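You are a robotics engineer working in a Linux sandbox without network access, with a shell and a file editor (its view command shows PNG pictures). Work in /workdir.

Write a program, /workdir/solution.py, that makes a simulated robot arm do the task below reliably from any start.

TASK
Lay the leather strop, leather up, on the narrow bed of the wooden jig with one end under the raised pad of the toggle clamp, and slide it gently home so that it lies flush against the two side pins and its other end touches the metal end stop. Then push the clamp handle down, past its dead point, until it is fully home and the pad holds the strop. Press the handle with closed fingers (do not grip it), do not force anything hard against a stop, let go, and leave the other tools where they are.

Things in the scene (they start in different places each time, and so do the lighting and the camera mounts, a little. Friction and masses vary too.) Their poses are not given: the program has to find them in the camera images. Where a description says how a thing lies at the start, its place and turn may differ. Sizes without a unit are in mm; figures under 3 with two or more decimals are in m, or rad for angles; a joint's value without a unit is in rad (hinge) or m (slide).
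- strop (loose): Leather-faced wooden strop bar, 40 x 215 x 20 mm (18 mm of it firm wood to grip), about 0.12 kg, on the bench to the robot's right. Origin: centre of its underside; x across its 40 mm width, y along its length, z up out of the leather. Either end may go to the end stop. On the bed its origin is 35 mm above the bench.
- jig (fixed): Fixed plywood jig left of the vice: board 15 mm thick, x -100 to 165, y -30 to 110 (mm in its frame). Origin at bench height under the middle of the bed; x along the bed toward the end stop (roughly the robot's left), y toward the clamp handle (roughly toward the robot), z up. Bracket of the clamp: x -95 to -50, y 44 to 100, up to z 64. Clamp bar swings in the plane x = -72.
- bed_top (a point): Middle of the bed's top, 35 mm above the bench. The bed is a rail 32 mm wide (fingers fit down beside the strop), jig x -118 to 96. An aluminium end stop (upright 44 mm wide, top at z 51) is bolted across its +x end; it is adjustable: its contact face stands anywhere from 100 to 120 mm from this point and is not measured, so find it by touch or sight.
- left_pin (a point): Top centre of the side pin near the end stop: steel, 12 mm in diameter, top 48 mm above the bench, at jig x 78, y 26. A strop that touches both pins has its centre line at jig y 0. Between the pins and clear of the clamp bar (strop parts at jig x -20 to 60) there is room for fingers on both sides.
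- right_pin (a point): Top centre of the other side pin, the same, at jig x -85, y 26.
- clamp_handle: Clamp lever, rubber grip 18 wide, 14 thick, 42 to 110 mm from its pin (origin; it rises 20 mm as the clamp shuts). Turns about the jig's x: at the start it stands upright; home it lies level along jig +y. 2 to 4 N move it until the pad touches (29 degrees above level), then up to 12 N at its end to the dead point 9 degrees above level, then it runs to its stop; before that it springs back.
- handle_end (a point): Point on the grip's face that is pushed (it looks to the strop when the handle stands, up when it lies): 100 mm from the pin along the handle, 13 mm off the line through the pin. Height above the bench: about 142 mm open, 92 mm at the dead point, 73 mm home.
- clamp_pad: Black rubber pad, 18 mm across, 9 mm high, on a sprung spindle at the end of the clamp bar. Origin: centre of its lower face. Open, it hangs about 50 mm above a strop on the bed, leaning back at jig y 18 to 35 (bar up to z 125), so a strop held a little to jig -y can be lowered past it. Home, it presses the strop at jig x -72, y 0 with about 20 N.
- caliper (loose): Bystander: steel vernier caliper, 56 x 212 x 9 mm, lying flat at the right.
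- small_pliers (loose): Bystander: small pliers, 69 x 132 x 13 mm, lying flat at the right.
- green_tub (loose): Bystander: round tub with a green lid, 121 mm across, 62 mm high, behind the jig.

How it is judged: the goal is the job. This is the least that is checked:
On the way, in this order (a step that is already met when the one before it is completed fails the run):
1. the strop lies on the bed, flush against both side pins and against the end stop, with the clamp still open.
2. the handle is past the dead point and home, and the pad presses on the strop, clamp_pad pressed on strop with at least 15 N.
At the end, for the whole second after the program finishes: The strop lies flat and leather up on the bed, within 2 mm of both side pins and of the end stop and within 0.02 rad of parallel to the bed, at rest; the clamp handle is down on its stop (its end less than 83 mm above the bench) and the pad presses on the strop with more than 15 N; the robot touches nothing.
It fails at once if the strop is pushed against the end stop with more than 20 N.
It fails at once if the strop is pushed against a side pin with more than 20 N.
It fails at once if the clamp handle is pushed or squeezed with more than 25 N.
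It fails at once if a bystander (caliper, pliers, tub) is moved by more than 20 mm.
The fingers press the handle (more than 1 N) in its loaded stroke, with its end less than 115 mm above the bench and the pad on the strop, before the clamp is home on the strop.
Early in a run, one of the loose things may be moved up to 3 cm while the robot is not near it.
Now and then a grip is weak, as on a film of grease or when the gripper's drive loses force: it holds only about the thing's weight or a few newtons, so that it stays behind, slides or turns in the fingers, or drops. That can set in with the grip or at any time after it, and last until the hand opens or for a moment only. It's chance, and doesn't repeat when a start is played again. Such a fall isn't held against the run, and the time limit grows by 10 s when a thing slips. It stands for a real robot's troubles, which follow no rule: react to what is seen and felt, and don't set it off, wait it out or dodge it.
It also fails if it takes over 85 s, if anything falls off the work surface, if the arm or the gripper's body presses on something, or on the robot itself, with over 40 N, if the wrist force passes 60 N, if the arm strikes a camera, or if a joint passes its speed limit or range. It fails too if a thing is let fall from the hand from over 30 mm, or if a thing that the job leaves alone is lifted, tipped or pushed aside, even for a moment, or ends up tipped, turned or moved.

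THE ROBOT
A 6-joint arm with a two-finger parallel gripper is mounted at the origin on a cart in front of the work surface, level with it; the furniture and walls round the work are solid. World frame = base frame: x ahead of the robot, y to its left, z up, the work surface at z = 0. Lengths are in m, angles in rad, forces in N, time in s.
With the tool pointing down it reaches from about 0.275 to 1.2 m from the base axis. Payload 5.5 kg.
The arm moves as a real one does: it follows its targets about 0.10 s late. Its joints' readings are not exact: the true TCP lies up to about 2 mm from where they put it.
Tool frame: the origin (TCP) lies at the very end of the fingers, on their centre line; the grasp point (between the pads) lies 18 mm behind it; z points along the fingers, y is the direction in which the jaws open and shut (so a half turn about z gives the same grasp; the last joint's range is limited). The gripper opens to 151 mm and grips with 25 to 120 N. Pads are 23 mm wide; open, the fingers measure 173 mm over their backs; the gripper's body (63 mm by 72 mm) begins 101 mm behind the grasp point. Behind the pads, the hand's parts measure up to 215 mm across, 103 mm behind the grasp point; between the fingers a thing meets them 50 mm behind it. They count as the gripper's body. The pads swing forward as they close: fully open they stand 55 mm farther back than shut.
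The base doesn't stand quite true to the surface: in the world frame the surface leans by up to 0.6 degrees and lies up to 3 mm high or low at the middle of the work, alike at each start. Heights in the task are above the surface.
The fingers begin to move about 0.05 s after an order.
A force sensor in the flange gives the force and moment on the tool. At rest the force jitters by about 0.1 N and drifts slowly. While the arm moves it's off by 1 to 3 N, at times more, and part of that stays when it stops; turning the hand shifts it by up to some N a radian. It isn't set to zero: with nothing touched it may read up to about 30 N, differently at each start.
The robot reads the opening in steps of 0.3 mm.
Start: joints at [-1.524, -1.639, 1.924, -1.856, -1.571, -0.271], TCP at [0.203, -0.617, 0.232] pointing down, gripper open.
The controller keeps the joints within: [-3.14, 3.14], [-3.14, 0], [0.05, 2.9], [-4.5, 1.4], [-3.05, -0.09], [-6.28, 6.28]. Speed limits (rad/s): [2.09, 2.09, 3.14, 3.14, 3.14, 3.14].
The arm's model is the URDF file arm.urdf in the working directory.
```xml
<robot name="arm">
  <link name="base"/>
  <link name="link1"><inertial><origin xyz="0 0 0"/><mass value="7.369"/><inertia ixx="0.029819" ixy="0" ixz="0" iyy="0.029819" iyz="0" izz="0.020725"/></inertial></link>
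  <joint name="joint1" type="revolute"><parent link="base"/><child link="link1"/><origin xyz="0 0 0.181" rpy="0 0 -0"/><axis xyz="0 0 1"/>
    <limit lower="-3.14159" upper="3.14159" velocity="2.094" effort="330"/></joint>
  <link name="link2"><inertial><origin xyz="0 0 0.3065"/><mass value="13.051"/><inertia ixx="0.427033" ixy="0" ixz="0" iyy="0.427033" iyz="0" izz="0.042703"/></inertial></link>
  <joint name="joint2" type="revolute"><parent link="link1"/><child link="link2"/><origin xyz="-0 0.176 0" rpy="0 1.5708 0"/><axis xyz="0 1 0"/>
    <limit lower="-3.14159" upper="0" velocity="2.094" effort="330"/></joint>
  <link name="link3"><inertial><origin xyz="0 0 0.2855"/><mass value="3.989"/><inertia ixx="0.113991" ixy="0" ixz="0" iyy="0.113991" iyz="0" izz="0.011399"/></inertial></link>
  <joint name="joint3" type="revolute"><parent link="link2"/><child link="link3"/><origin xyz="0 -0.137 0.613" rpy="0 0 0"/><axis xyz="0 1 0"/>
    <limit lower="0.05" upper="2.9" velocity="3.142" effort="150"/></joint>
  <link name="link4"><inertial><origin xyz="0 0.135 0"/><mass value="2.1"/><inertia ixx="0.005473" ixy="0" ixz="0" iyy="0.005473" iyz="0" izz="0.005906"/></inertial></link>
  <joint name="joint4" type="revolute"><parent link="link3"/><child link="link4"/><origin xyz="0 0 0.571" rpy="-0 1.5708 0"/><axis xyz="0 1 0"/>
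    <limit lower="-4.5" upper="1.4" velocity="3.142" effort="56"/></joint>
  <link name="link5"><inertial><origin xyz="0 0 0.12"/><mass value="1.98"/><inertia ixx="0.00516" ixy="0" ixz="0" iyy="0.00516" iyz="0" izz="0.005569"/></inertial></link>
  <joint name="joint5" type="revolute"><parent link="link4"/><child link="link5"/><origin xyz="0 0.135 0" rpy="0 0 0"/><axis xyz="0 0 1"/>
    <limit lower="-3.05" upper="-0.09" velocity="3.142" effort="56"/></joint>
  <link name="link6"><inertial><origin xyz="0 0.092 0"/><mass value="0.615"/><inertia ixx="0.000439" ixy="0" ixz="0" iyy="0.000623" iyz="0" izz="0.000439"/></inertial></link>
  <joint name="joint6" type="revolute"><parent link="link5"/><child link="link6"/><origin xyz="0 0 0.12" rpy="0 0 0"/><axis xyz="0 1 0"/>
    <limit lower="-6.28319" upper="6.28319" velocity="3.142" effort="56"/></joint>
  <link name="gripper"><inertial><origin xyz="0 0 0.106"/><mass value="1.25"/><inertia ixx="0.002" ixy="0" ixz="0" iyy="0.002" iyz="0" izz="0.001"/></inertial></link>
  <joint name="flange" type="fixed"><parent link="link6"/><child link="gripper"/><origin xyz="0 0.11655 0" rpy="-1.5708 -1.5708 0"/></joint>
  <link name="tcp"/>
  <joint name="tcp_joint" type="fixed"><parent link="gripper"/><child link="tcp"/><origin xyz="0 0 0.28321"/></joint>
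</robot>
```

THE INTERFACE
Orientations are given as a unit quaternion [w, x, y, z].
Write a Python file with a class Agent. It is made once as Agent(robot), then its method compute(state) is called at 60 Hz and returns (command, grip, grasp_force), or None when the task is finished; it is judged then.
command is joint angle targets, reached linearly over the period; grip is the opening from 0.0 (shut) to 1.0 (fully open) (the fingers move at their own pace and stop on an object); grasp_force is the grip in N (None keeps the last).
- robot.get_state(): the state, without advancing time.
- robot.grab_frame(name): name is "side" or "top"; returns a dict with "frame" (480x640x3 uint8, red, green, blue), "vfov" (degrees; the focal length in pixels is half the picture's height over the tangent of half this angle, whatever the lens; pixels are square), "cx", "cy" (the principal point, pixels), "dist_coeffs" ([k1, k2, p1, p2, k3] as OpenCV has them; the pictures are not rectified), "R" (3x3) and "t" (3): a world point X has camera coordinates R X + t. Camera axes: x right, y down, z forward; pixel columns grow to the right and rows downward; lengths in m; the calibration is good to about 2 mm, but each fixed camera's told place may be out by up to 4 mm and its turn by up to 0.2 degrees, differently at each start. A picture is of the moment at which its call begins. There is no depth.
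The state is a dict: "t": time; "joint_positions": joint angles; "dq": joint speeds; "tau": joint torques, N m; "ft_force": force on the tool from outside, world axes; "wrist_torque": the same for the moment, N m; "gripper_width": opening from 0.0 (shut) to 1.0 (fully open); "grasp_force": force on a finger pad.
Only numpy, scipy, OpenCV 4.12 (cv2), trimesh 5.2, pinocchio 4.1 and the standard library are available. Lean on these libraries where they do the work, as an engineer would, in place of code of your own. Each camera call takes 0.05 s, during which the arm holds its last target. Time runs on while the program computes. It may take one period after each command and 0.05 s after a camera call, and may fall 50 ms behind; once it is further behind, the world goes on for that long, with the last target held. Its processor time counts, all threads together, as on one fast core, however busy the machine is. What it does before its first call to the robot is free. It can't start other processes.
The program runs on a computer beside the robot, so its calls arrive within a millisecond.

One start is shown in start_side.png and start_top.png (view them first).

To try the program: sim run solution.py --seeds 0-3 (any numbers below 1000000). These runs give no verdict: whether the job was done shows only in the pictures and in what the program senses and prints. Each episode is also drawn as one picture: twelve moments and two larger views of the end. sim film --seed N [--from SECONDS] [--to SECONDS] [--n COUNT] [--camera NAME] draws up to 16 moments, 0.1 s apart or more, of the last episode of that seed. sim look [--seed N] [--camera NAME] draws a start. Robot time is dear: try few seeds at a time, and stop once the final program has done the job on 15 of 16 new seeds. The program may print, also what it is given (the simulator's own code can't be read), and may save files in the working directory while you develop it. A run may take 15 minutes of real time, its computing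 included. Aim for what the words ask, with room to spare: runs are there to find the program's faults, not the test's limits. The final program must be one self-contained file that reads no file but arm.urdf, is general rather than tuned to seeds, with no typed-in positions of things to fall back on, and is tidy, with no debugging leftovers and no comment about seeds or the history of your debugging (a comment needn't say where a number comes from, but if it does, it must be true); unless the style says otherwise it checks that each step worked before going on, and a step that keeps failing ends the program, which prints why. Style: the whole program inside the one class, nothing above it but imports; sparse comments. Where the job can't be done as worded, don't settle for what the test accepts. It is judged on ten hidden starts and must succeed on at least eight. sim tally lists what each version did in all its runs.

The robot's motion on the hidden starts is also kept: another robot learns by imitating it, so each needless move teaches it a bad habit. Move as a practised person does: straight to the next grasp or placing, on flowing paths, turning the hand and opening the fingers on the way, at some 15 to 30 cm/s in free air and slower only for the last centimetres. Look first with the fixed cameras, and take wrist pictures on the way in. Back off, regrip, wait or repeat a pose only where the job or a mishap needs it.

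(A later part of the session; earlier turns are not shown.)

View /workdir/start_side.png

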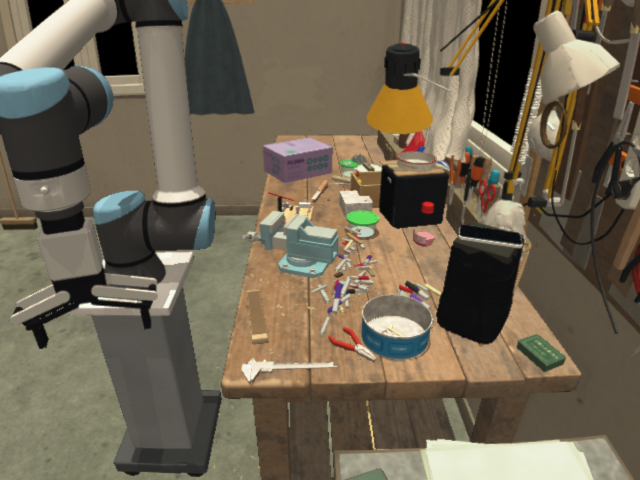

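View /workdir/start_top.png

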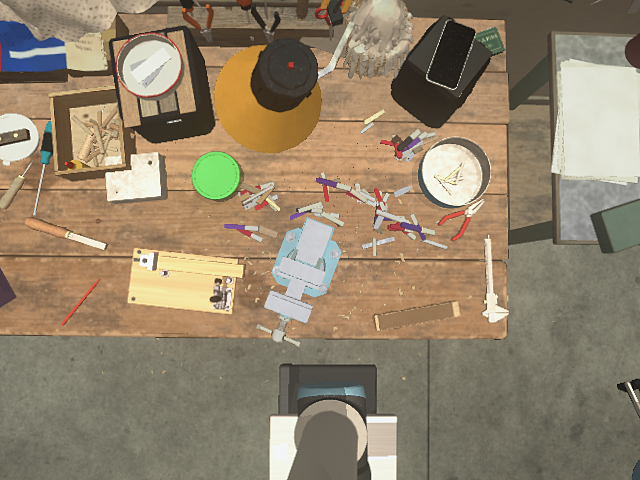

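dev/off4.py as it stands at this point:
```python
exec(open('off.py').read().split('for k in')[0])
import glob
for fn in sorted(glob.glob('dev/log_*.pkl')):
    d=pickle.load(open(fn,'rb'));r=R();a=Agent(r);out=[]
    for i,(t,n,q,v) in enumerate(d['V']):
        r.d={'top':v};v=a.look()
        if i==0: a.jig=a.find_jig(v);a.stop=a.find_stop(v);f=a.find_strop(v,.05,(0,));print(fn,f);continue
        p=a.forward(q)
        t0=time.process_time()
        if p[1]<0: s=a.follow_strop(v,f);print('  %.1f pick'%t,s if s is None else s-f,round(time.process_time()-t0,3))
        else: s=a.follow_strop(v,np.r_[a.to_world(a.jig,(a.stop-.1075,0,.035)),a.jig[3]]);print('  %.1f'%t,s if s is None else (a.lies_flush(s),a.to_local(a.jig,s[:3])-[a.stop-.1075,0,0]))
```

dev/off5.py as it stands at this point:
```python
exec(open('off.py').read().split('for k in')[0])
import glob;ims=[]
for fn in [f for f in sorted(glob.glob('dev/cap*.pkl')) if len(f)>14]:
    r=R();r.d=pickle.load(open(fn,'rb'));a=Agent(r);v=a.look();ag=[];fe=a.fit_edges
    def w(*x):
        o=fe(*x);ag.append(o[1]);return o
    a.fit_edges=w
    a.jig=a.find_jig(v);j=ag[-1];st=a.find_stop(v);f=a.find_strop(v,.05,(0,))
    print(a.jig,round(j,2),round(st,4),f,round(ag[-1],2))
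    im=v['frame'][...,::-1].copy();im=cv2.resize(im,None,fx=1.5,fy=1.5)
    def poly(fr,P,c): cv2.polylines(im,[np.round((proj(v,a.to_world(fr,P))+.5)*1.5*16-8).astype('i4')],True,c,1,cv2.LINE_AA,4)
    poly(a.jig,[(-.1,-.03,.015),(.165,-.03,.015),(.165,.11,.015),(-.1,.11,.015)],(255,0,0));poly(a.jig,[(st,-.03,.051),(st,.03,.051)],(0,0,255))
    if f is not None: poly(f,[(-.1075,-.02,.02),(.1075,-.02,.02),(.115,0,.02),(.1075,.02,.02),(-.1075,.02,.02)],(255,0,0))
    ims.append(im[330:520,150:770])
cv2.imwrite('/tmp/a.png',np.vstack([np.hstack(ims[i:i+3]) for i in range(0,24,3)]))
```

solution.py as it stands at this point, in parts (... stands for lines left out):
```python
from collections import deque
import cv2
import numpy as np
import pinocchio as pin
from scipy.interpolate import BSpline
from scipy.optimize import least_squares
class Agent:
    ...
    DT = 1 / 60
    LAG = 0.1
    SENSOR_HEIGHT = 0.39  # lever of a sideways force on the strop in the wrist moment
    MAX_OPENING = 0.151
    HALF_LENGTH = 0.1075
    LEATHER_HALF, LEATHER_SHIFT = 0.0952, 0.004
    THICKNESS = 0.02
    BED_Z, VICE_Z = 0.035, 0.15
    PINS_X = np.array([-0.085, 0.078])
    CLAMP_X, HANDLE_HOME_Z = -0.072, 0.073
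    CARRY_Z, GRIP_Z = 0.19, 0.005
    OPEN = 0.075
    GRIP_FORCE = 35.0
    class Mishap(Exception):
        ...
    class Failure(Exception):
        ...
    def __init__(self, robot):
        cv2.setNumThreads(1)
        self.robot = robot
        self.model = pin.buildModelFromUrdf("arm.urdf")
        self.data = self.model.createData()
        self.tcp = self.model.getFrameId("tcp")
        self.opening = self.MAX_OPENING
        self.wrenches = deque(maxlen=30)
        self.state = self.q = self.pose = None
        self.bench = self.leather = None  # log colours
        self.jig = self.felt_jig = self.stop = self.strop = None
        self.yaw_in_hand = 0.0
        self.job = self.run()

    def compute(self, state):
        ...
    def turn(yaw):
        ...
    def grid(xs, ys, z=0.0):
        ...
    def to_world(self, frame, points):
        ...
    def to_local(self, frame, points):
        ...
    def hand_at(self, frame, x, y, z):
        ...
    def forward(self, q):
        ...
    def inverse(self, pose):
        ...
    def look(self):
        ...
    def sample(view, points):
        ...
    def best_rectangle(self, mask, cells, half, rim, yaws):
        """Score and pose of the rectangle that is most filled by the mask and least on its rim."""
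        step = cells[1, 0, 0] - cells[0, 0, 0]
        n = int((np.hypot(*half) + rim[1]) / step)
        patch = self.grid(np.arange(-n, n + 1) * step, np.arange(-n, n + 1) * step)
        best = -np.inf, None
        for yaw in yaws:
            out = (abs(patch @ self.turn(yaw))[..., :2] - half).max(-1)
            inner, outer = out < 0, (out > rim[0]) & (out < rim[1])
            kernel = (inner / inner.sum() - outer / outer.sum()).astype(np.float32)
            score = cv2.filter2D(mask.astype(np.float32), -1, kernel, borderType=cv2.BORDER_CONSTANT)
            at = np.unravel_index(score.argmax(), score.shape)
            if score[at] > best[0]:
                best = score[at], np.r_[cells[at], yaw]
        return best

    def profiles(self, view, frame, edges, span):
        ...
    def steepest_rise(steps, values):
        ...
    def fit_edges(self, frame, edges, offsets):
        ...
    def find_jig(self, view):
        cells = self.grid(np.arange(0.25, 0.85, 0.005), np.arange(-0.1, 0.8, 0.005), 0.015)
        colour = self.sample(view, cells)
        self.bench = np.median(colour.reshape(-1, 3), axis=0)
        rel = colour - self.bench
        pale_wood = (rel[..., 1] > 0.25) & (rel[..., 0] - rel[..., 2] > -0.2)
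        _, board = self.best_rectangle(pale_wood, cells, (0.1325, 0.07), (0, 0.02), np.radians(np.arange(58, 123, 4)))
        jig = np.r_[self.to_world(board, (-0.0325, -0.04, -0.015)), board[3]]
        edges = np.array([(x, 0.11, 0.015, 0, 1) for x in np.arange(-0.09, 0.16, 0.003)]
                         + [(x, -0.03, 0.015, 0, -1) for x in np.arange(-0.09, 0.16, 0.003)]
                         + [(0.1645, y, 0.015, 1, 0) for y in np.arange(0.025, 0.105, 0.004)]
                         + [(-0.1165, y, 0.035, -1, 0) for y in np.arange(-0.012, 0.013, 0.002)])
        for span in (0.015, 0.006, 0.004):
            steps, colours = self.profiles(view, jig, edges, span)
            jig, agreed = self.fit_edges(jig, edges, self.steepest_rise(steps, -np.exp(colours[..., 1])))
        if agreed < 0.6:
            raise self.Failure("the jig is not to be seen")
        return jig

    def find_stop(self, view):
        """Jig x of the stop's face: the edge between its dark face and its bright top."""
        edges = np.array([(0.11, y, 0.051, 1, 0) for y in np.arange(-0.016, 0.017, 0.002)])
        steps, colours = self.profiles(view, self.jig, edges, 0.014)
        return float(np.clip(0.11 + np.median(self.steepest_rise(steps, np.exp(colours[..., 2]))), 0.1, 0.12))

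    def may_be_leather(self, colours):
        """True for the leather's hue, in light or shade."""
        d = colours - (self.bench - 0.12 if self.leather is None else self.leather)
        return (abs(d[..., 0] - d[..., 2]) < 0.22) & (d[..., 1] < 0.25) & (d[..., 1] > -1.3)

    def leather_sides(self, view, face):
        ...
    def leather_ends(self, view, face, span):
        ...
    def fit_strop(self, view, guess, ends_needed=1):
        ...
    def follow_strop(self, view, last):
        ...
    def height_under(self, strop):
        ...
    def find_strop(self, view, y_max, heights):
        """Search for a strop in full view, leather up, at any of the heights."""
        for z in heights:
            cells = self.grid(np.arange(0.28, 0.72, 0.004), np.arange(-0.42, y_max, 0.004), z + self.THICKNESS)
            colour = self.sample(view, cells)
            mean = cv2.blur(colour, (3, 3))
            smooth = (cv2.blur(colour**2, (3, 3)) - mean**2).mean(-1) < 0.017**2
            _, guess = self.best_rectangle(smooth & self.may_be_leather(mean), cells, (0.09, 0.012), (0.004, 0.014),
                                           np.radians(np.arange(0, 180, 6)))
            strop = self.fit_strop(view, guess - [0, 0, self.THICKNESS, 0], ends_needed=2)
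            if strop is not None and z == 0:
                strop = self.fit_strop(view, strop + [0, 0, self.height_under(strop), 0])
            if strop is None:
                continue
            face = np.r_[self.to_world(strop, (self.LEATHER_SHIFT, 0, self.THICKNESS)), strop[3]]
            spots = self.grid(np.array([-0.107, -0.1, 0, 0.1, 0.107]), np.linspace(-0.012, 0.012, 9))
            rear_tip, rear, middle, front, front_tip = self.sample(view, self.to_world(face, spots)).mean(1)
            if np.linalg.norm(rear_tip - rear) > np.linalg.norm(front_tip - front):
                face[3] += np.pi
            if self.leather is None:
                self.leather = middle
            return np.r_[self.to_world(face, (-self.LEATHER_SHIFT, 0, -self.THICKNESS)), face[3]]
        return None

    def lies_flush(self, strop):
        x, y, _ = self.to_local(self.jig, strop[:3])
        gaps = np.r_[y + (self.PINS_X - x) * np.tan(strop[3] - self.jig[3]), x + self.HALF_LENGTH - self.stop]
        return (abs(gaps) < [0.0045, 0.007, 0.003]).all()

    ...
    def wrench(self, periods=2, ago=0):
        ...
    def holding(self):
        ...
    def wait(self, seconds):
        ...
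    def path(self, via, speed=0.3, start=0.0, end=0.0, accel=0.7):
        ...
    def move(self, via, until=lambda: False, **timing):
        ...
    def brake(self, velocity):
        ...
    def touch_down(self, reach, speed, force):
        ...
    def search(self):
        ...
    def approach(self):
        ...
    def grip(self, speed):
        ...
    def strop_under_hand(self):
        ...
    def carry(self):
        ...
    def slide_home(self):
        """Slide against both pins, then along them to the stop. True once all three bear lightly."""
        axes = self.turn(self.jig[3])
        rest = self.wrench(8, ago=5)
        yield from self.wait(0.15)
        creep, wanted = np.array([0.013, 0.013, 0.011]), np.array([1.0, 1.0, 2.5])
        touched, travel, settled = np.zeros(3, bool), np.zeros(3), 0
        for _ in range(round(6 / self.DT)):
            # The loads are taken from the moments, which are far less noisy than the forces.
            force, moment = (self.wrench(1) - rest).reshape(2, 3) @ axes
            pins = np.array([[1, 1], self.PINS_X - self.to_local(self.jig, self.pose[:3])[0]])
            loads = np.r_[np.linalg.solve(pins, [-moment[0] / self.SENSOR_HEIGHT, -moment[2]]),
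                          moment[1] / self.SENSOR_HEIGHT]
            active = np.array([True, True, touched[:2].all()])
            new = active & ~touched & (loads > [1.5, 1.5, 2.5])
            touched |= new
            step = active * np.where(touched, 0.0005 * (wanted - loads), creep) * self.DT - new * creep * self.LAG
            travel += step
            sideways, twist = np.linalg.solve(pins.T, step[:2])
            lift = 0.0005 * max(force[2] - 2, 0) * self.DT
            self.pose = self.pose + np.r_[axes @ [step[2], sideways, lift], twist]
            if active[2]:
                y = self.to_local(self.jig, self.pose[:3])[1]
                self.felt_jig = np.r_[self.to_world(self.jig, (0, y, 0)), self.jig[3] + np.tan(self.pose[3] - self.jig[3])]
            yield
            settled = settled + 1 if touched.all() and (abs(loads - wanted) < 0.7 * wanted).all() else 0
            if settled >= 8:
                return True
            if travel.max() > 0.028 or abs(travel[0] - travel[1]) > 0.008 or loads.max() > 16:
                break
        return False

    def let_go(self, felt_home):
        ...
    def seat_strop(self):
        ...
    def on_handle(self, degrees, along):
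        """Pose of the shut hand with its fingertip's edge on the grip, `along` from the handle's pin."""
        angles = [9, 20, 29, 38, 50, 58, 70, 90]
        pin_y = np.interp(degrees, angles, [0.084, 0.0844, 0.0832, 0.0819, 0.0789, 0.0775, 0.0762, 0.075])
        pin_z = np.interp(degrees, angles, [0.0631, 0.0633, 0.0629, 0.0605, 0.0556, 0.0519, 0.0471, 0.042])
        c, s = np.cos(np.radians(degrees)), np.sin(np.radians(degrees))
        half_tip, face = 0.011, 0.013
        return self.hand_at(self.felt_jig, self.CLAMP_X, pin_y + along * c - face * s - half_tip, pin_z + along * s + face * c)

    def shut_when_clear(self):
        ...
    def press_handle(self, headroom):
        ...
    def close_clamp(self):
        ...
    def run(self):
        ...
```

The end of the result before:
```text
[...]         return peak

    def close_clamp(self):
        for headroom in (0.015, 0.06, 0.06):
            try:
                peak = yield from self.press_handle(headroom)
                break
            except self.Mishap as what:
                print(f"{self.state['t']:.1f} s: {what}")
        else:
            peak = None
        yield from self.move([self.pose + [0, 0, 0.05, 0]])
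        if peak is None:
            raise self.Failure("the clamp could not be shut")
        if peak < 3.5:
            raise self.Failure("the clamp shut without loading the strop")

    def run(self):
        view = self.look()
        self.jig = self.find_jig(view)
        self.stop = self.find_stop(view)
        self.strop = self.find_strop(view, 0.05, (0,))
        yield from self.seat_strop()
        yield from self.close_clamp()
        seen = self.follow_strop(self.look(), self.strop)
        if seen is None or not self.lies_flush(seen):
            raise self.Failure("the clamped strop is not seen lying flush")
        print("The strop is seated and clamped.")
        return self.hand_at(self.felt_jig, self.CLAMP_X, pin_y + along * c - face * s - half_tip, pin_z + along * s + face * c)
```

```bash
cd /workdir/dev; cat > off6.py <<'E'
exec(open('off.py').read().split('for k in')[0])
import glob;ims=[]
for fn in [f for f in sorted(glob.glob('dev/cap*.pkl')) if len(f)>14]:
    r=R();r.d=pickle.load(open(fn,'rb'));a=Agent(r);v=a.look()
    try: a.find_jig(v);ok=True
    except Exception: ok=False
    cells=a.grid(np.arange(.25,.85,.005),np.arange(-.1,.8,.005),.015);c=a.sample(v,cells);rel=c-a.bench
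    m=(rel[...,1]>.25)&(rel[...,0]-rel[...,2]>-.2)
    s,b=a.best_rectangle(m,cells,(.1325,.07),(0,.02),np.radians(np.arange(58,123,4)))
    print(fn,ok,round(float(s),2),b,np.exp(a.bench).round())
    if not ok or s<.55:
        im=np.exp(c).clip(0,255).astype('u1')[...,::-1]
        ims.append(cv2.resize(np.hstack([im,np.dstack([m*255]*3).astype('u1')]),None,fx=3,fy=3,interpolation=0))
cv2.imwrite('/tmp/c.png',np.vstack(ims[:5]))
E
python3 off6.py
```

View /tmp/c.png

```text
dev/cap1009163.pkl True 0.74 [0.455 0.33  0.015 1.501] [145. 119.  96.]
dev/cap10218341.pkl False 0.28 [0.5    0.28   0.015  1.5708] [154. 134. 107.]
dev/cap11669590.pkl True 0.71 [0.535  0.39   0.015  1.5708] [136. 114.  89.]
dev/cap1559037.pkl True 0.71 [0.54   0.36   0.015  1.5708] [150. 127. 102.]
dev/cap15798693.pkl True 0.74 [0.49  0.355 0.015 1.501] [137. 116.  93.]
dev/cap16386152.pkl True 0.72 [0.48   0.41   0.015  1.4312] [150. 127. 104.]
dev/cap16764521.pkl True 0.71 [0.54   0.38   0.015  1.5708] [165. 136. 110.]
dev/cap19002817.pkl True 0.75 [0.435  0.395  0.015  1.4312] [167. 136. 108.]
dev/cap20013008.pkl True 0.74 [0.515  0.39   0.015  1.4312] [140. 115.  91.]
dev/cap2109485.pkl True 0.74 [0.465  0.395  0.015  1.4312] [141. 117.  94.]
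dev/cap2603361.pkl True 0.75 [0.51   0.415  0.015  1.4312] [163. 132. 103.]
dev/cap2745322.pkl True 0.77 [0.49   0.375  0.015  1.4312] [158. 132. 106.]
dev/cap28450938.pkl True 0.63 [0.455  0.42   0.015  1.7104] [151. 127. 101.]
dev/cap2904263.pkl True 0.78 [0.445  0.42   0.015  1.7104] [167. 137. 110.]
dev/cap3151071.pkl True 0.77 [0.495  0.365  0.015  1.4312] [155. 131. 106.]
dev/cap3787340.pkl True 0.78 [0.495  0.39   0.015  1.7104] [166. 138. 111.]
dev/cap4048422.pkl True 0.73 [0.465 0.395 0.015 1.501] [141. 115.  94.]
dev/cap5372927.pkl True 0.77 [0.495  0.335  0.015  1.6406] [168. 139. 112.]
dev/cap6794362.pkl True 0.72 [0.485  0.34   0.015  1.5708] [162. 134. 109.]
dev/cap7256744.pkl True 0.75 [0.445  0.415  0.015  1.4312] [154. 130. 108.]
dev/cap8745871.pkl True 0.73 [0.445  0.42   0.015  1.6406] [151. 126. 103.]
dev/cap8995981.pkl True 0.72 [0.465  0.38   0.015  1.5708] [144. 122. 101.]
dev/cap9355095.pkl True 0.74 [0.495  0.375  0.015  1.5708] [150. 124. 102.]
dev/cap9739541.pkl True 0.72 [0.485  0.33   0.015  1.5708] [147. 122.  95.]
```

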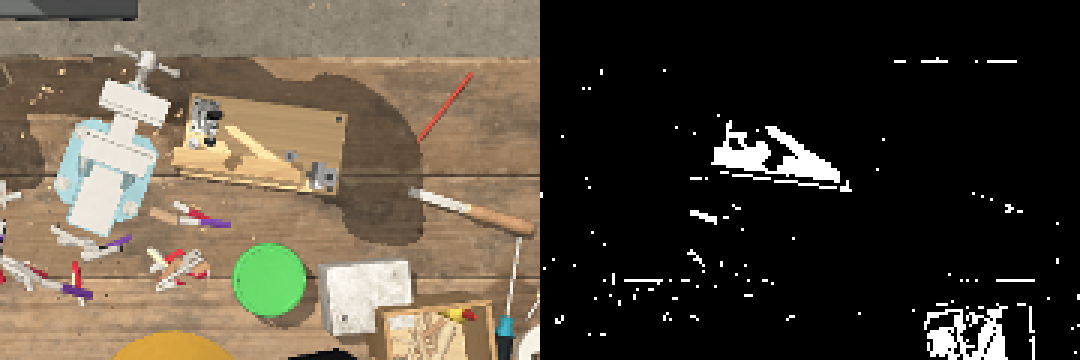

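```bash
cd /workdir; python3 - <<'E'
s=open('solution.py').read()
def rep(a,b):
    global s
    assert s.count(a)==1,a
    s=s.replace(a,b)
rep("""        rel = colour - self.bench
        pale_wood = (rel[..., 1] > 0.25) & (rel[..., 0] - rel[..., 2] > -0.2)
        _, board = self.best_rectangle(pale_wood, cells,""","""        red, green, blue = np.moveaxis(colour - self.bench, -1, 0)
        yellowish = (2 * green - red - blue > 0.07) & (green - blue > 0) & (green - red < 0.3)
        board = self.best_rectangle(yellowish, cells,""")
rep("_, guess = self.best_rectangle(smooth & self.may_be_leather(mean), cells, (0.09, 0.012), (0.004, 0.014),\n                                           np","guess = self.best_rectangle(smooth & self.may_be_leather(mean), cells, (0.09, 0.012), (0.004, 0.014),\n                                        np")
rep('"""Score and pose of the rectangle','"""Pose of the rectangle')
rep("        return best\n","        return best[1]\n")
rep("""        steps, colours = self.profiles(view, self.jig, edges, 0.014)
        return float(np.clip(0.11 + np.median(self.steepest_rise(steps, np.exp(colours[..., 2]))), 0.1, 0.12))
""","""        steps, colours = self.profiles(view, self.jig, edges, 0.016)
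        colour = np.median(colours, axis=0)
        rise_to_grey = (colour[8:, 2] - colour[:-8, 2]) * (colour[8:, 0] - colour[8:, 2] < 0.25)
        first = np.argmax(rise_to_grey >= 0.5 * rise_to_grey.max())
        near = slice(first, first + 14)
        return float(np.clip(0.11 + self.steepest_rise(steps[near], np.exp(colour[None, near, 2]))[0], 0.1, 0.12))
""")
rep("""        d = colours - (self.bench - 0.12 if self.leather is None else self.leather)
        return (abs(d[..., 0] - d[..., 2]) < 0.22) & (d[..., 1] < 0.25) & (d[..., 1] > -1.3)""",
"""        d = colours - self.bench
        return (abs(d[..., 0] - d[..., 2] - 0.04) < 0.2) & (d[..., 1] < 0.2) & (d[..., 1] > -1.4)""")
rep("""            if self.leather is None:
                self.leather = middle
""","")
rep("[-0.107, -0.1, 0, 0.1, 0.107]","[-0.107, -0.1, 0.1, 0.107]")
rep("rear_tip, rear, middle, front","rear_tip, rear, front")
rep("self.bench = self.leather = None  # log colours","self.bench = None  # log colour")
rep("""        gaps = np.r_[y + (self.PINS_X - x) * np.tan(strop[3] - self.jig[3]), x + self.HALF_LENGTH - self.stop]
        return (abs(gaps) < [0.0045, 0.007, 0.003]).all()""","""        gaps = np.r_[-y - (self.PINS_X - x) * np.tan(strop[3] - self.jig[3]), self.stop - x - self.HALF_LENGTH]
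        return (gaps < [0.004, 0.006, 0.003]).all()""")
rep("""        half_tip, face = 0.011, 0.013
        return self.hand_at(self.felt_jig, self.CLAMP_X, pin_y + along * c - face * s - half_tip, pin_z + along * s + face * c)
""","""        half_tip, face = 0.011, 0.013
        y, z = pin_y + along * c - face * s - half_tip, pin_z + along * s + face * c
        return self.hand_at(self.felt_jig, self.CLAMP_X, y, z)
""")
rep("""                y = self.to_local(self.jig, self.pose[:3])[1]
                self.felt_jig = np.r_[self.to_world(self.jig, (0, y, 0)), self.jig[3] + np.tan(self.pose[3] - self.jig[3])]
""","""                origin = self.to_world(self.jig, (0, self.to_local(self.jig, self.pose[:3])[1], 0))
                self.felt_jig = np.r_[origin, self.jig[3] + np.arctan(np.tan(self.pose[3] - self.jig[3]))]
""")
open('solution.py','w').write(s)
E
cd dev; python3 off5.py; cat > off7.py <<'E'
exec(open('off.py').read().split('for k in')[0])
import glob
def det(d):
    r=R();r.d=d;a=Agent(r);v=a.look()
    try: a.jig=a.find_jig(v)
    except Exception: return None,None,None,a,v
    return a.jig,a.find_stop(v),a.find_strop(v,.05,(0,)),a,v
n=0;bad=0;EJ=[];ES=[];EF=[]
for fn in sorted(glob.glob('dev/cap*.pkl')):
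    d=pickle.load(open(fn,'rb'));j,s,f,_,_=det(d)
    if '10218341' in fn: continue
    for i in range(6):
        t=dict(d['top']);m=np.zeros((480,640),'f4')
        for c in (j[:3]+[0,.04,0],f[:3]):
            u=proj(t,c)+rng.uniform(-45,45,2);cv2.ellipse(m,(tuple(u),(rng.uniform(60,200),rng.uniform(40,110)),rng.uniform(0,180)),1,-1)
        m=cv2.GaussianBlur(m,(0,0),.6);t['frame']=(t['frame']*(1-m[...,None]*rng.uniform(.35,.52))+m[...,None]*rng.normal(0,.7,(480,640,3))+.5).clip(0,255).astype('u1')
        j2,s2,f2,a,v=det({'top':t});n+=1
        if j2 is None: print(fn,'no jig');continue
        EJ.append(abs(j2-j));ES.append(abs(s2-s))
        if f2 is None: print(fn,'no strop; follow:',a.follow_strop(v,f) is not None);continue
        EF.append(abs(f2-f))
        if EF[-1][:2].max()>.003 or ES[-1]>.003 or EJ[-1][:2].max()>.002: print(fn,EJ[-1],ES[-1],EF[-1])
print(n,len(EJ),len(EF),np.max(EJ,0),np.max(ES),np.percentile(EF,95,axis=0))
E
python3 off7.py
```

View /tmp/a.png

```text
[0.49   0.2958 0.     1.506 ] 0.96 0.113 [ 0.471  -0.2144  0.      2.0502] 0.92
dev/cap04.pkl [0.     0.     0.     0.0001] 0.0 [0.0025 0.0076 0.     3.1427]
dev/cap06.pkl no strop; follow: False
dev/cap2109485.pkl no strop; follow: True
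dev/cap2109485.pkl no strop; follow: True
dev/cap2109485.pkl no jig
dev/cap2109485.pkl no strop; follow: True
dev/cap4048422.pkl [0.     0.     0.     0.0001] 0.0005000000000000004 [0.0048 0.0013 0.     0.0664]
dev/cap8995981.pkl no strop; follow: True
dev/cap8995981.pkl [0.     0.     0.     0.0004] 0.010000000000000009 [0.0001 0.     0.     0.0033]
dev/cap8995981.pkl no strop; follow: True
210 209 203 [0.0002 0.0003 0.     0.0067] 0.010000000000000009 [0.0005 0.0004 0.     0.0059]
Traceback (most recent call last):
  File "/workdir/dev/off5.py", line 8, in <module>
    a.jig=a.find_jig(v);j=ag[-1];st=a.find_stop(v);f=a.find_strop(v,.05,(0,))
          ~~~~~~~~~~^^^
  File "/workdir/solution.py", line 175, in find_jig
    raise self.Failure("the jig is not to be seen")
solution.Agent.Failure: the jig is not to be seen
```

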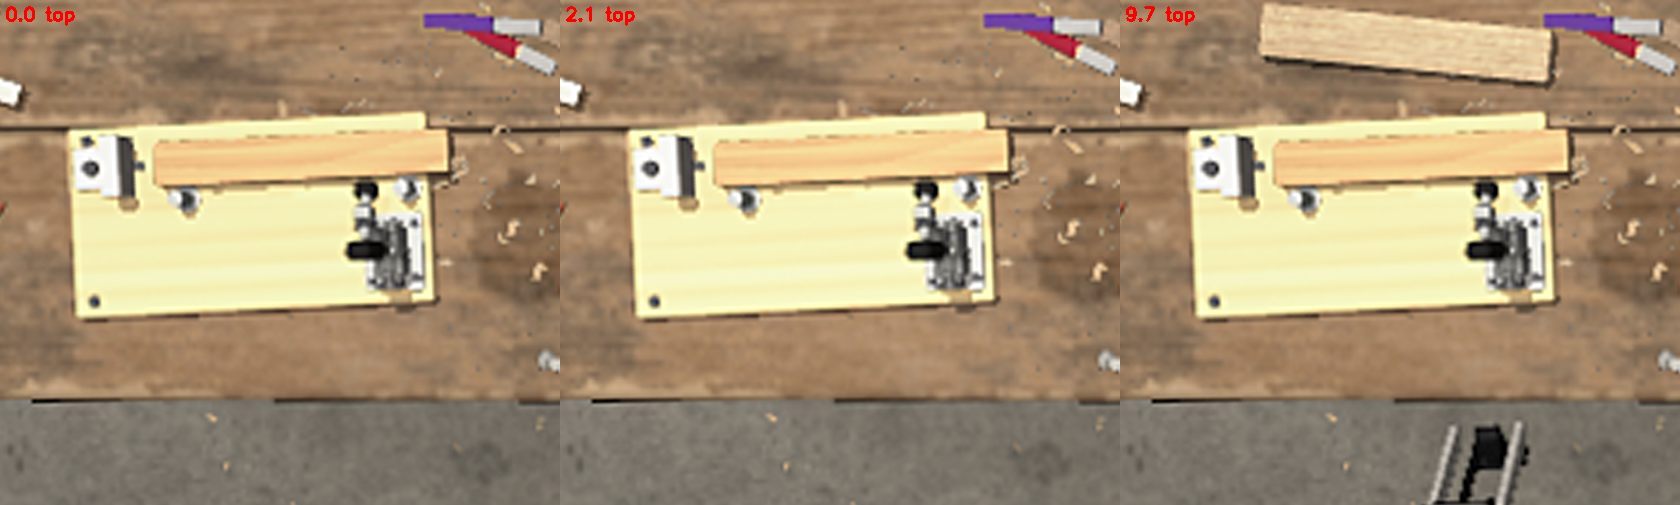

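```bash
cd /workdir/dev; cat > off6.py <<'E'
exec(open('off.py').read().split('for k in')[0])
ims=[]
for fn in ['10218341','2109485','8995981','06','04']:
    r=R();r.d=pickle.load(open('dev/cap%s.pkl'%fn,'rb'));a=Agent(r);v=a.look()
    cells=a.grid(np.arange(.25,.85,.005),np.arange(-.1,.8,.005),.015);c=a.sample(v,cells);a.bench=np.median(c.reshape(-1,3),0);rd,g,b=np.moveaxis(c-a.bench,-1,0)
    y=2*g-rd-b;m=(y>.07)&(g-b>0)&(g-rd<.3)
    print(fn,a.best_rectangle(m,cells,(.1325,.07),(0,.02),np.radians(np.arange(58,123,4))),np.exp(a.bench))
    G=lambda x:np.dstack([np.clip(x,0,255)]*3).astype('u1')
    ims.append(cv2.resize(np.hstack([np.exp(c).clip(0,255).astype('u1')[...,::-1],G(m*255),G(128+y*600),G(128+(g-b)*600)]),None,fx=2.3,fy=2.3,interpolation=0))
cv2.imwrite('/tmp/c.png',np.vstack(ims))
E
python3 off6.py
```

View /tmp/c.png

```text
10218341 [0.515  0.315  0.015  1.5708] [154.247  133.5224 106.6848]
2109485 [0.465 0.39  0.015 1.501] [141.2889 117.0669  93.8736]
8995981 [0.465  0.38   0.015  1.5708] [143.6517 122.1862 100.588 ]
06 [0.49  0.335 0.015 1.501] [145.9717 120.961   96.7851]
04 [0.515  0.36   0.015  1.4312] [170.8541 140.3925 109.9138]
```

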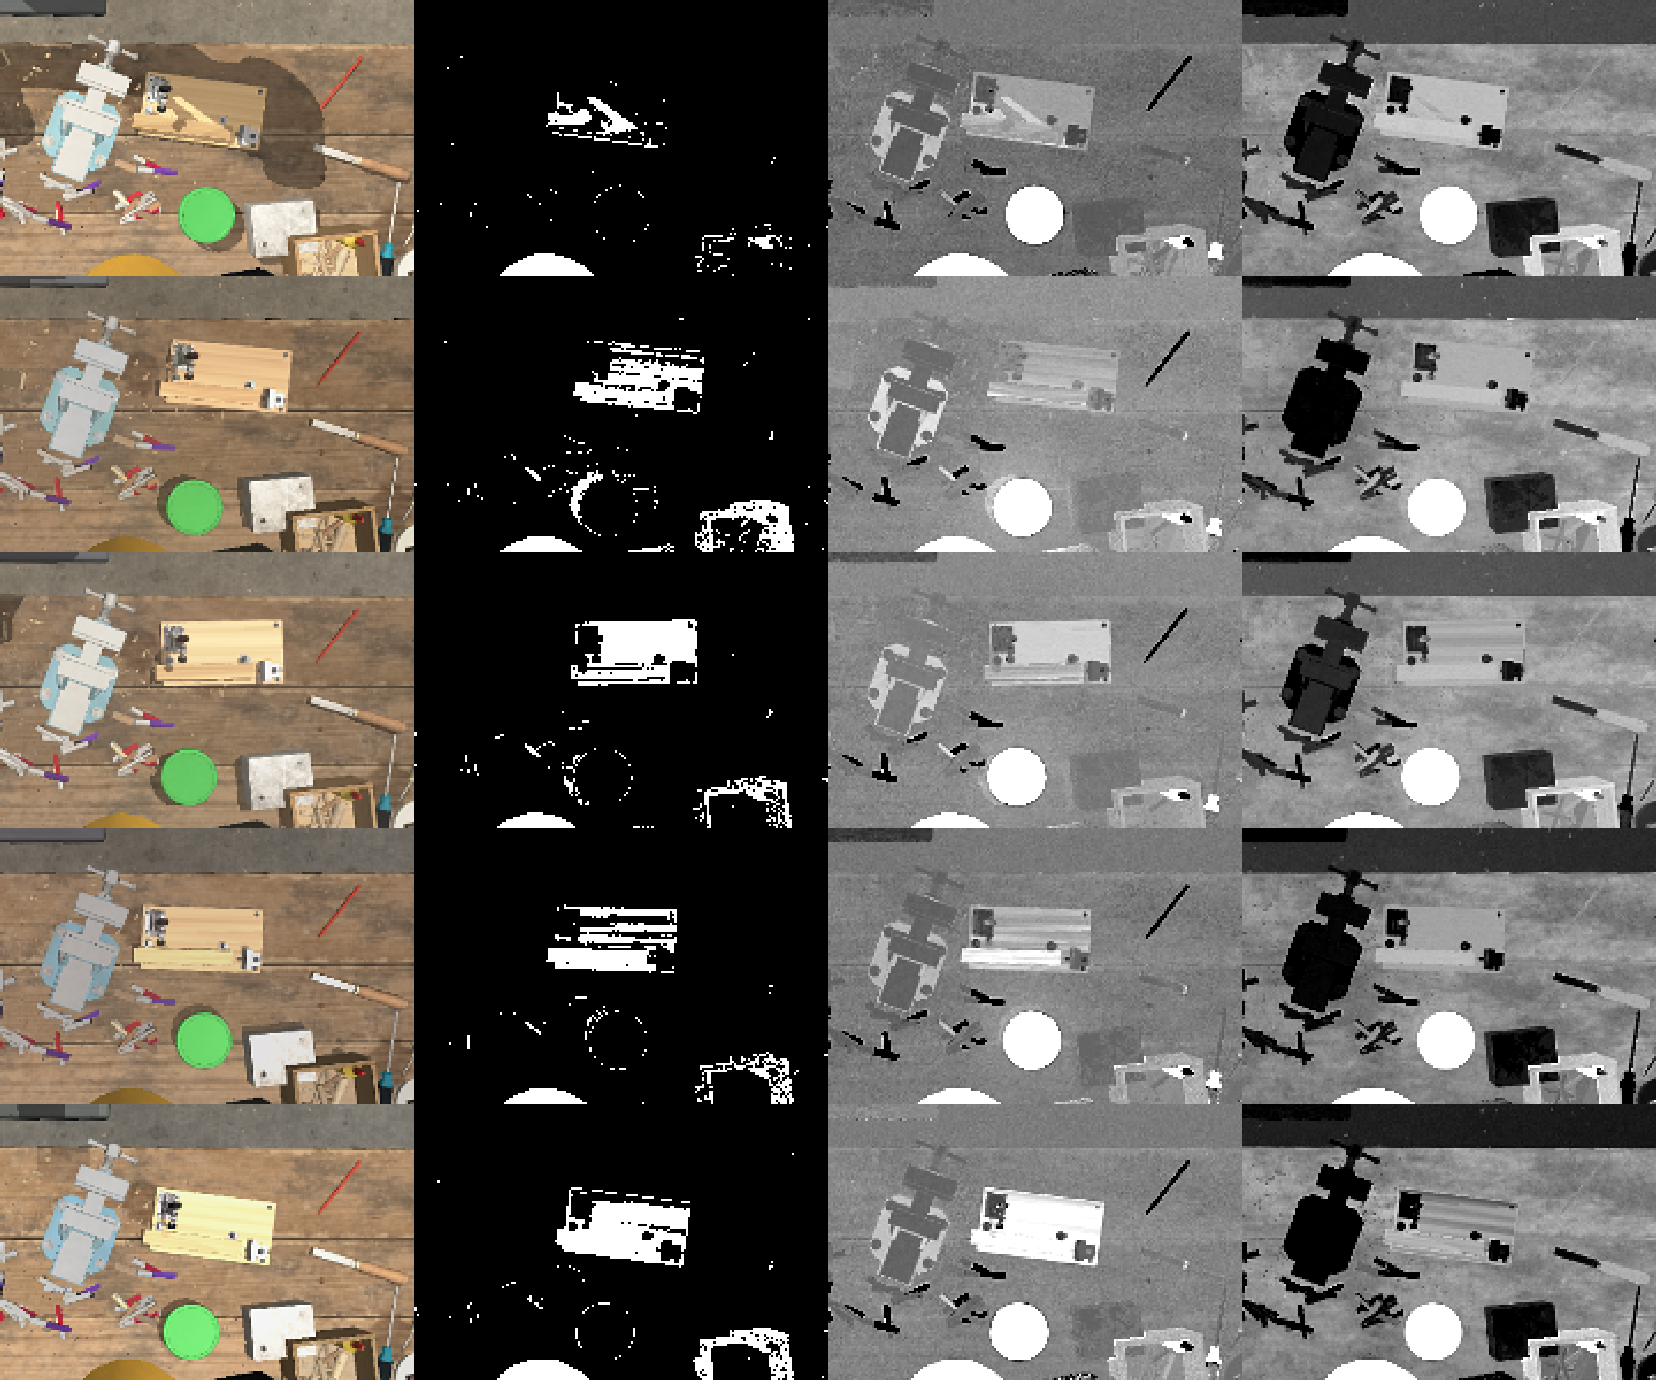

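```bash
cd /workdir; python3 - <<'E'
s=open('solution.py').read()
def rep(a,b):
    global s
    assert s.count(a)==1,a
    s=s.replace(a,b)
rep("""        self.bench = np.median(colour.reshape(-1, 3), axis=0)
""","""        warmth = colour[..., 0] - colour[..., 2]
        wood = colour[warmth > np.percentile(warmth, 35)]
        self.bench = np.median(wood - wood[:, 1:2], axis=0) + np.percentile(wood[:, 1], 65)
""")
rep("(2 * green - red - blue > 0.07) & (green - blue > 0) & (green - red < 0.3)","(2 * green - red - blue > 0.035) & (green - blue > -0.08) & (green - red < 0.35)")
rep("abs(d[..., 0] - d[..., 2] - 0.04) < 0.2","abs(d[..., 0] - d[..., 2]) < 0.18")
open('solution.py','w').write(s)
E
cd dev; cat > off8.py <<'E'
exec(open('off.py').read().split('for k in')[0])
import glob;O=[]
for fn in sorted(glob.glob('dev/cap*.pkl')):
    r=R();r.d=pickle.load(open(fn,'rb'));a=Agent(r);v=a.look();a.jig=a.find_jig(v);f=a.find_strop(v,.05,(0,))
    if f is None: print(fn,'none');continue
    l=np.median(a.sample(v,a.to_world(f,a.grid(np.linspace(-.08,.08,30),np.linspace(-.01,.01,5),.02))).reshape(-1,3),0)-a.bench
    b=np.median(a.sample(v,a.to_world(a.jig,a.grid(np.linspace(-.04,.15,30),np.linspace(.04,.1,9),.015))).reshape(-1,3),0)-a.bench
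    O.append([l[0]-l[2],l[1],2*b[1]-b[0]-b[2],b[1]-b[2],b[1]-b[0]])
print(np.min(O,0),np.max(O,0))
E
python3 off8.py; python3 off5.py; python3 off7.py; python3 off4.py | grep -c None; python3 off4.py | grep -B1 -A0 -E "None|False|pkl"
```

View /tmp/a.png

```text
[-0.0272 -0.5918  0.0488 -0.0156  0.0035] [ 0.0078 -0.1514  0.262   0.082   0.2294]
[0.49   0.2958 0.     1.506 ] 0.96 0.113 [ 0.471  -0.2144  0.      2.0502] 0.92
[0.5227 0.2993 0.     1.4371] 1.0 0.1165 [ 0.4183 -0.1819  0.      2.0498] 0.99
[0.574  0.3561 0.     1.572 ] 1.0 0.1065 [ 0.4297 -0.222   0.      1.5996] 0.95
[0.5815 0.3288 0.     1.5617] 1.0 0.12 [ 0.4679 -0.2245  0.      1.4411] 0.97
[0.5308 0.3227 0.     1.5245] 1.0 0.106 [ 0.4084 -0.1986  0.      1.4833] 0.94
[0.5161 0.3709 0.     1.4526] 1.0 0.1095 [ 0.4113 -0.2213  0.      1.7182] 0.98
[0.5827 0.3484 0.     1.5958] 0.95 0.1075 [ 0.4697 -0.1576  0.      2.1114] 1.0
[0.4718 0.3607 0.     1.4326] 0.99 0.12 [ 0.4895 -0.2175  0.      1.5564] 0.99
[0.5523 0.3536 0.     1.426 ] 1.0 0.1025 [ 0.4637 -0.1977  0.      1.4182] 0.92
[0.5013 0.3578 0.     1.4715] 0.96 0.113 [ 0.4571 -0.1553  0.      1.41  ] 0.92
[0.5466 0.3755 0.     1.4447] 1.0 0.118 [ 0.3967 -0.3242  0.      1.2436] 0.91
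[0.5263 0.3365 0.     1.4249] 0.97 0.1195 [ 0.4358 -0.242   0.      1.0429] 0.92
[0.4994 0.3929 0.     1.6965] 1.0 0.1135 [ 0.4389 -0.1485  0.      1.3754] 0.94
[0.4882 0.3943 0.     1.6992] 0.96 0.1115 [ 0.464  -0.2283  0.      1.3658] 0.95
[0.5305 0.3267 0.     1.4581] 1.0 0.1085 [ 0.4874 -0.1538  0.      1.7003] 0.98
[0.5388 0.3643 0.     1.716 ] 1.0 0.1015 [ 0.4373 -0.215   0.      1.1077] 0.97
[0.5002 0.3579 0.     1.4803] 0.99 0.1135 [ 0.5114 -0.2038  0.      1.2723] 0.96
[0.537  0.3064 0.     1.653 ] 1.0 0.109 [ 0.4282 -0.2234  0.      1.15  ] 0.96
[0.5256 0.3087 0.     1.5694] 1.0 0.109 [ 0.4604 -0.212   0.      1.6467] 0.98
[0.4831 0.3784 0.     1.4599] 1.0 0.1165 [ 0.4982 -0.2058  0.      1.7014] 0.96
[0.4845 0.388  0.     1.6254] 0.98 0.117 [ 0.4212 -0.1433  0.      1.9004] 0.97
[0.5064 0.349  0.     1.5921] 0.97 0.1125 [ 0.4246 -0.1952  0.      1.6476] 0.98
[0.5338 0.3428 0.     1.5689] 0.94 0.12 [ 0.4829 -0.1138  0.      1.9755] 0.99
[0.5322 0.2975 0.     1.6175] 0.99 0.116 [ 0.5242 -0.2316  0.      1.7385] 0.98
dev/cap04.pkl [0.     0.     0.     0.0001] 0.0 [0.0025 0.0076 0.     3.1427]
dev/cap06.pkl no strop; follow: False
dev/cap2109485.pkl no strop; follow: True
dev/cap2109485.pkl no strop; follow: True
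dev/cap2109485.pkl no strop; follow: True
dev/cap4048422.pkl [0.     0.     0.     0.0001] 0.0005000000000000004 [0.0048 0.0013 0.     0.0664]
dev/cap8995981.pkl no strop; follow: True
dev/cap8995981.pkl [0.     0.     0.     0.0004] 0.010000000000000009 [0.0001 0.     0.     0.0033]
dev/cap8995981.pkl no strop; follow: True
210 210 204 [0.0001 0.0002 0.     0.0015] 0.010000000000000009 [0.0005 0.0004 0.     0.0059]
7
dev/log_30086.pkl [ 0.4947 -0.2312  0.      1.1327]
--
  17.3 (np.True_, array([0.0005, 0.0003, 0.035 ]))
dev/log_32125.pkl [ 0.4508 -0.2355  0.      1.8775]
--
  23.9 (np.True_, array([-0.0005,  0.0002,  0.035 ]))
dev/log_32267.pkl [ 0.4135 -0.1404  0.      1.2454]
--
  25.1 (np.True_, array([-0.0005,  0.    ,  0.035 ]))
dev/log_33159.pkl [ 0.4163 -0.1991  0.      1.3403]
--
  17.0 (np.True_, array([-0.0005,  0.0007,  0.035 ]))
dev/log_33612.pkl [ 0.4383 -0.2071  0.      0.9297]
--
  20.3 (np.True_, array([-0.0005, -0.0001,  0.035 ]))
dev/log_34861.pkl [ 0.4925 -0.2337  0.      1.6258]
--
  18.9 (np.True_, array([-0.0005, -0.0005,  0.035 ]))
dev/log_34863.pkl [ 0.4925 -0.2337  0.      1.6258]
--
  12.1 (np.True_, array([-0.0005, -0.0008,  0.035 ]))
  17.9 (np.False_, array([-0.037 ,  0.0016,  0.035 ]))
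  18.4 (np.False_, array([-0.037 ,  0.0017,  0.035 ]))
  22.7 None
  23.3 None
  27.6 None
  28.1 None
  32.5 None
dev/log_34947.pkl [ 0.4102 -0.1612  0.      1.6312]
--
  17.2 (np.True_, array([-0.0005, -0.0006,  0.035 ]))
dev/log_37660.pkl [ 0.489  -0.235   0.      1.8375]
  2.1 pick [0.0187 0.0082 0.     0.007 ] 0.039
  9.7 None
dev/log_39051.pkl [ 0.5089 -0.1717  0.      1.6128]
--
  27.2 (np.True_, array([-0.003 ,  0.0003,  0.035 ]))
dev/log_39790.pkl [ 0.4492 -0.2038  0.      1.3826]
  2.2 pick [ 0.0156  0.0036  0.     -0.0039] 0.019
  7.7 None
```

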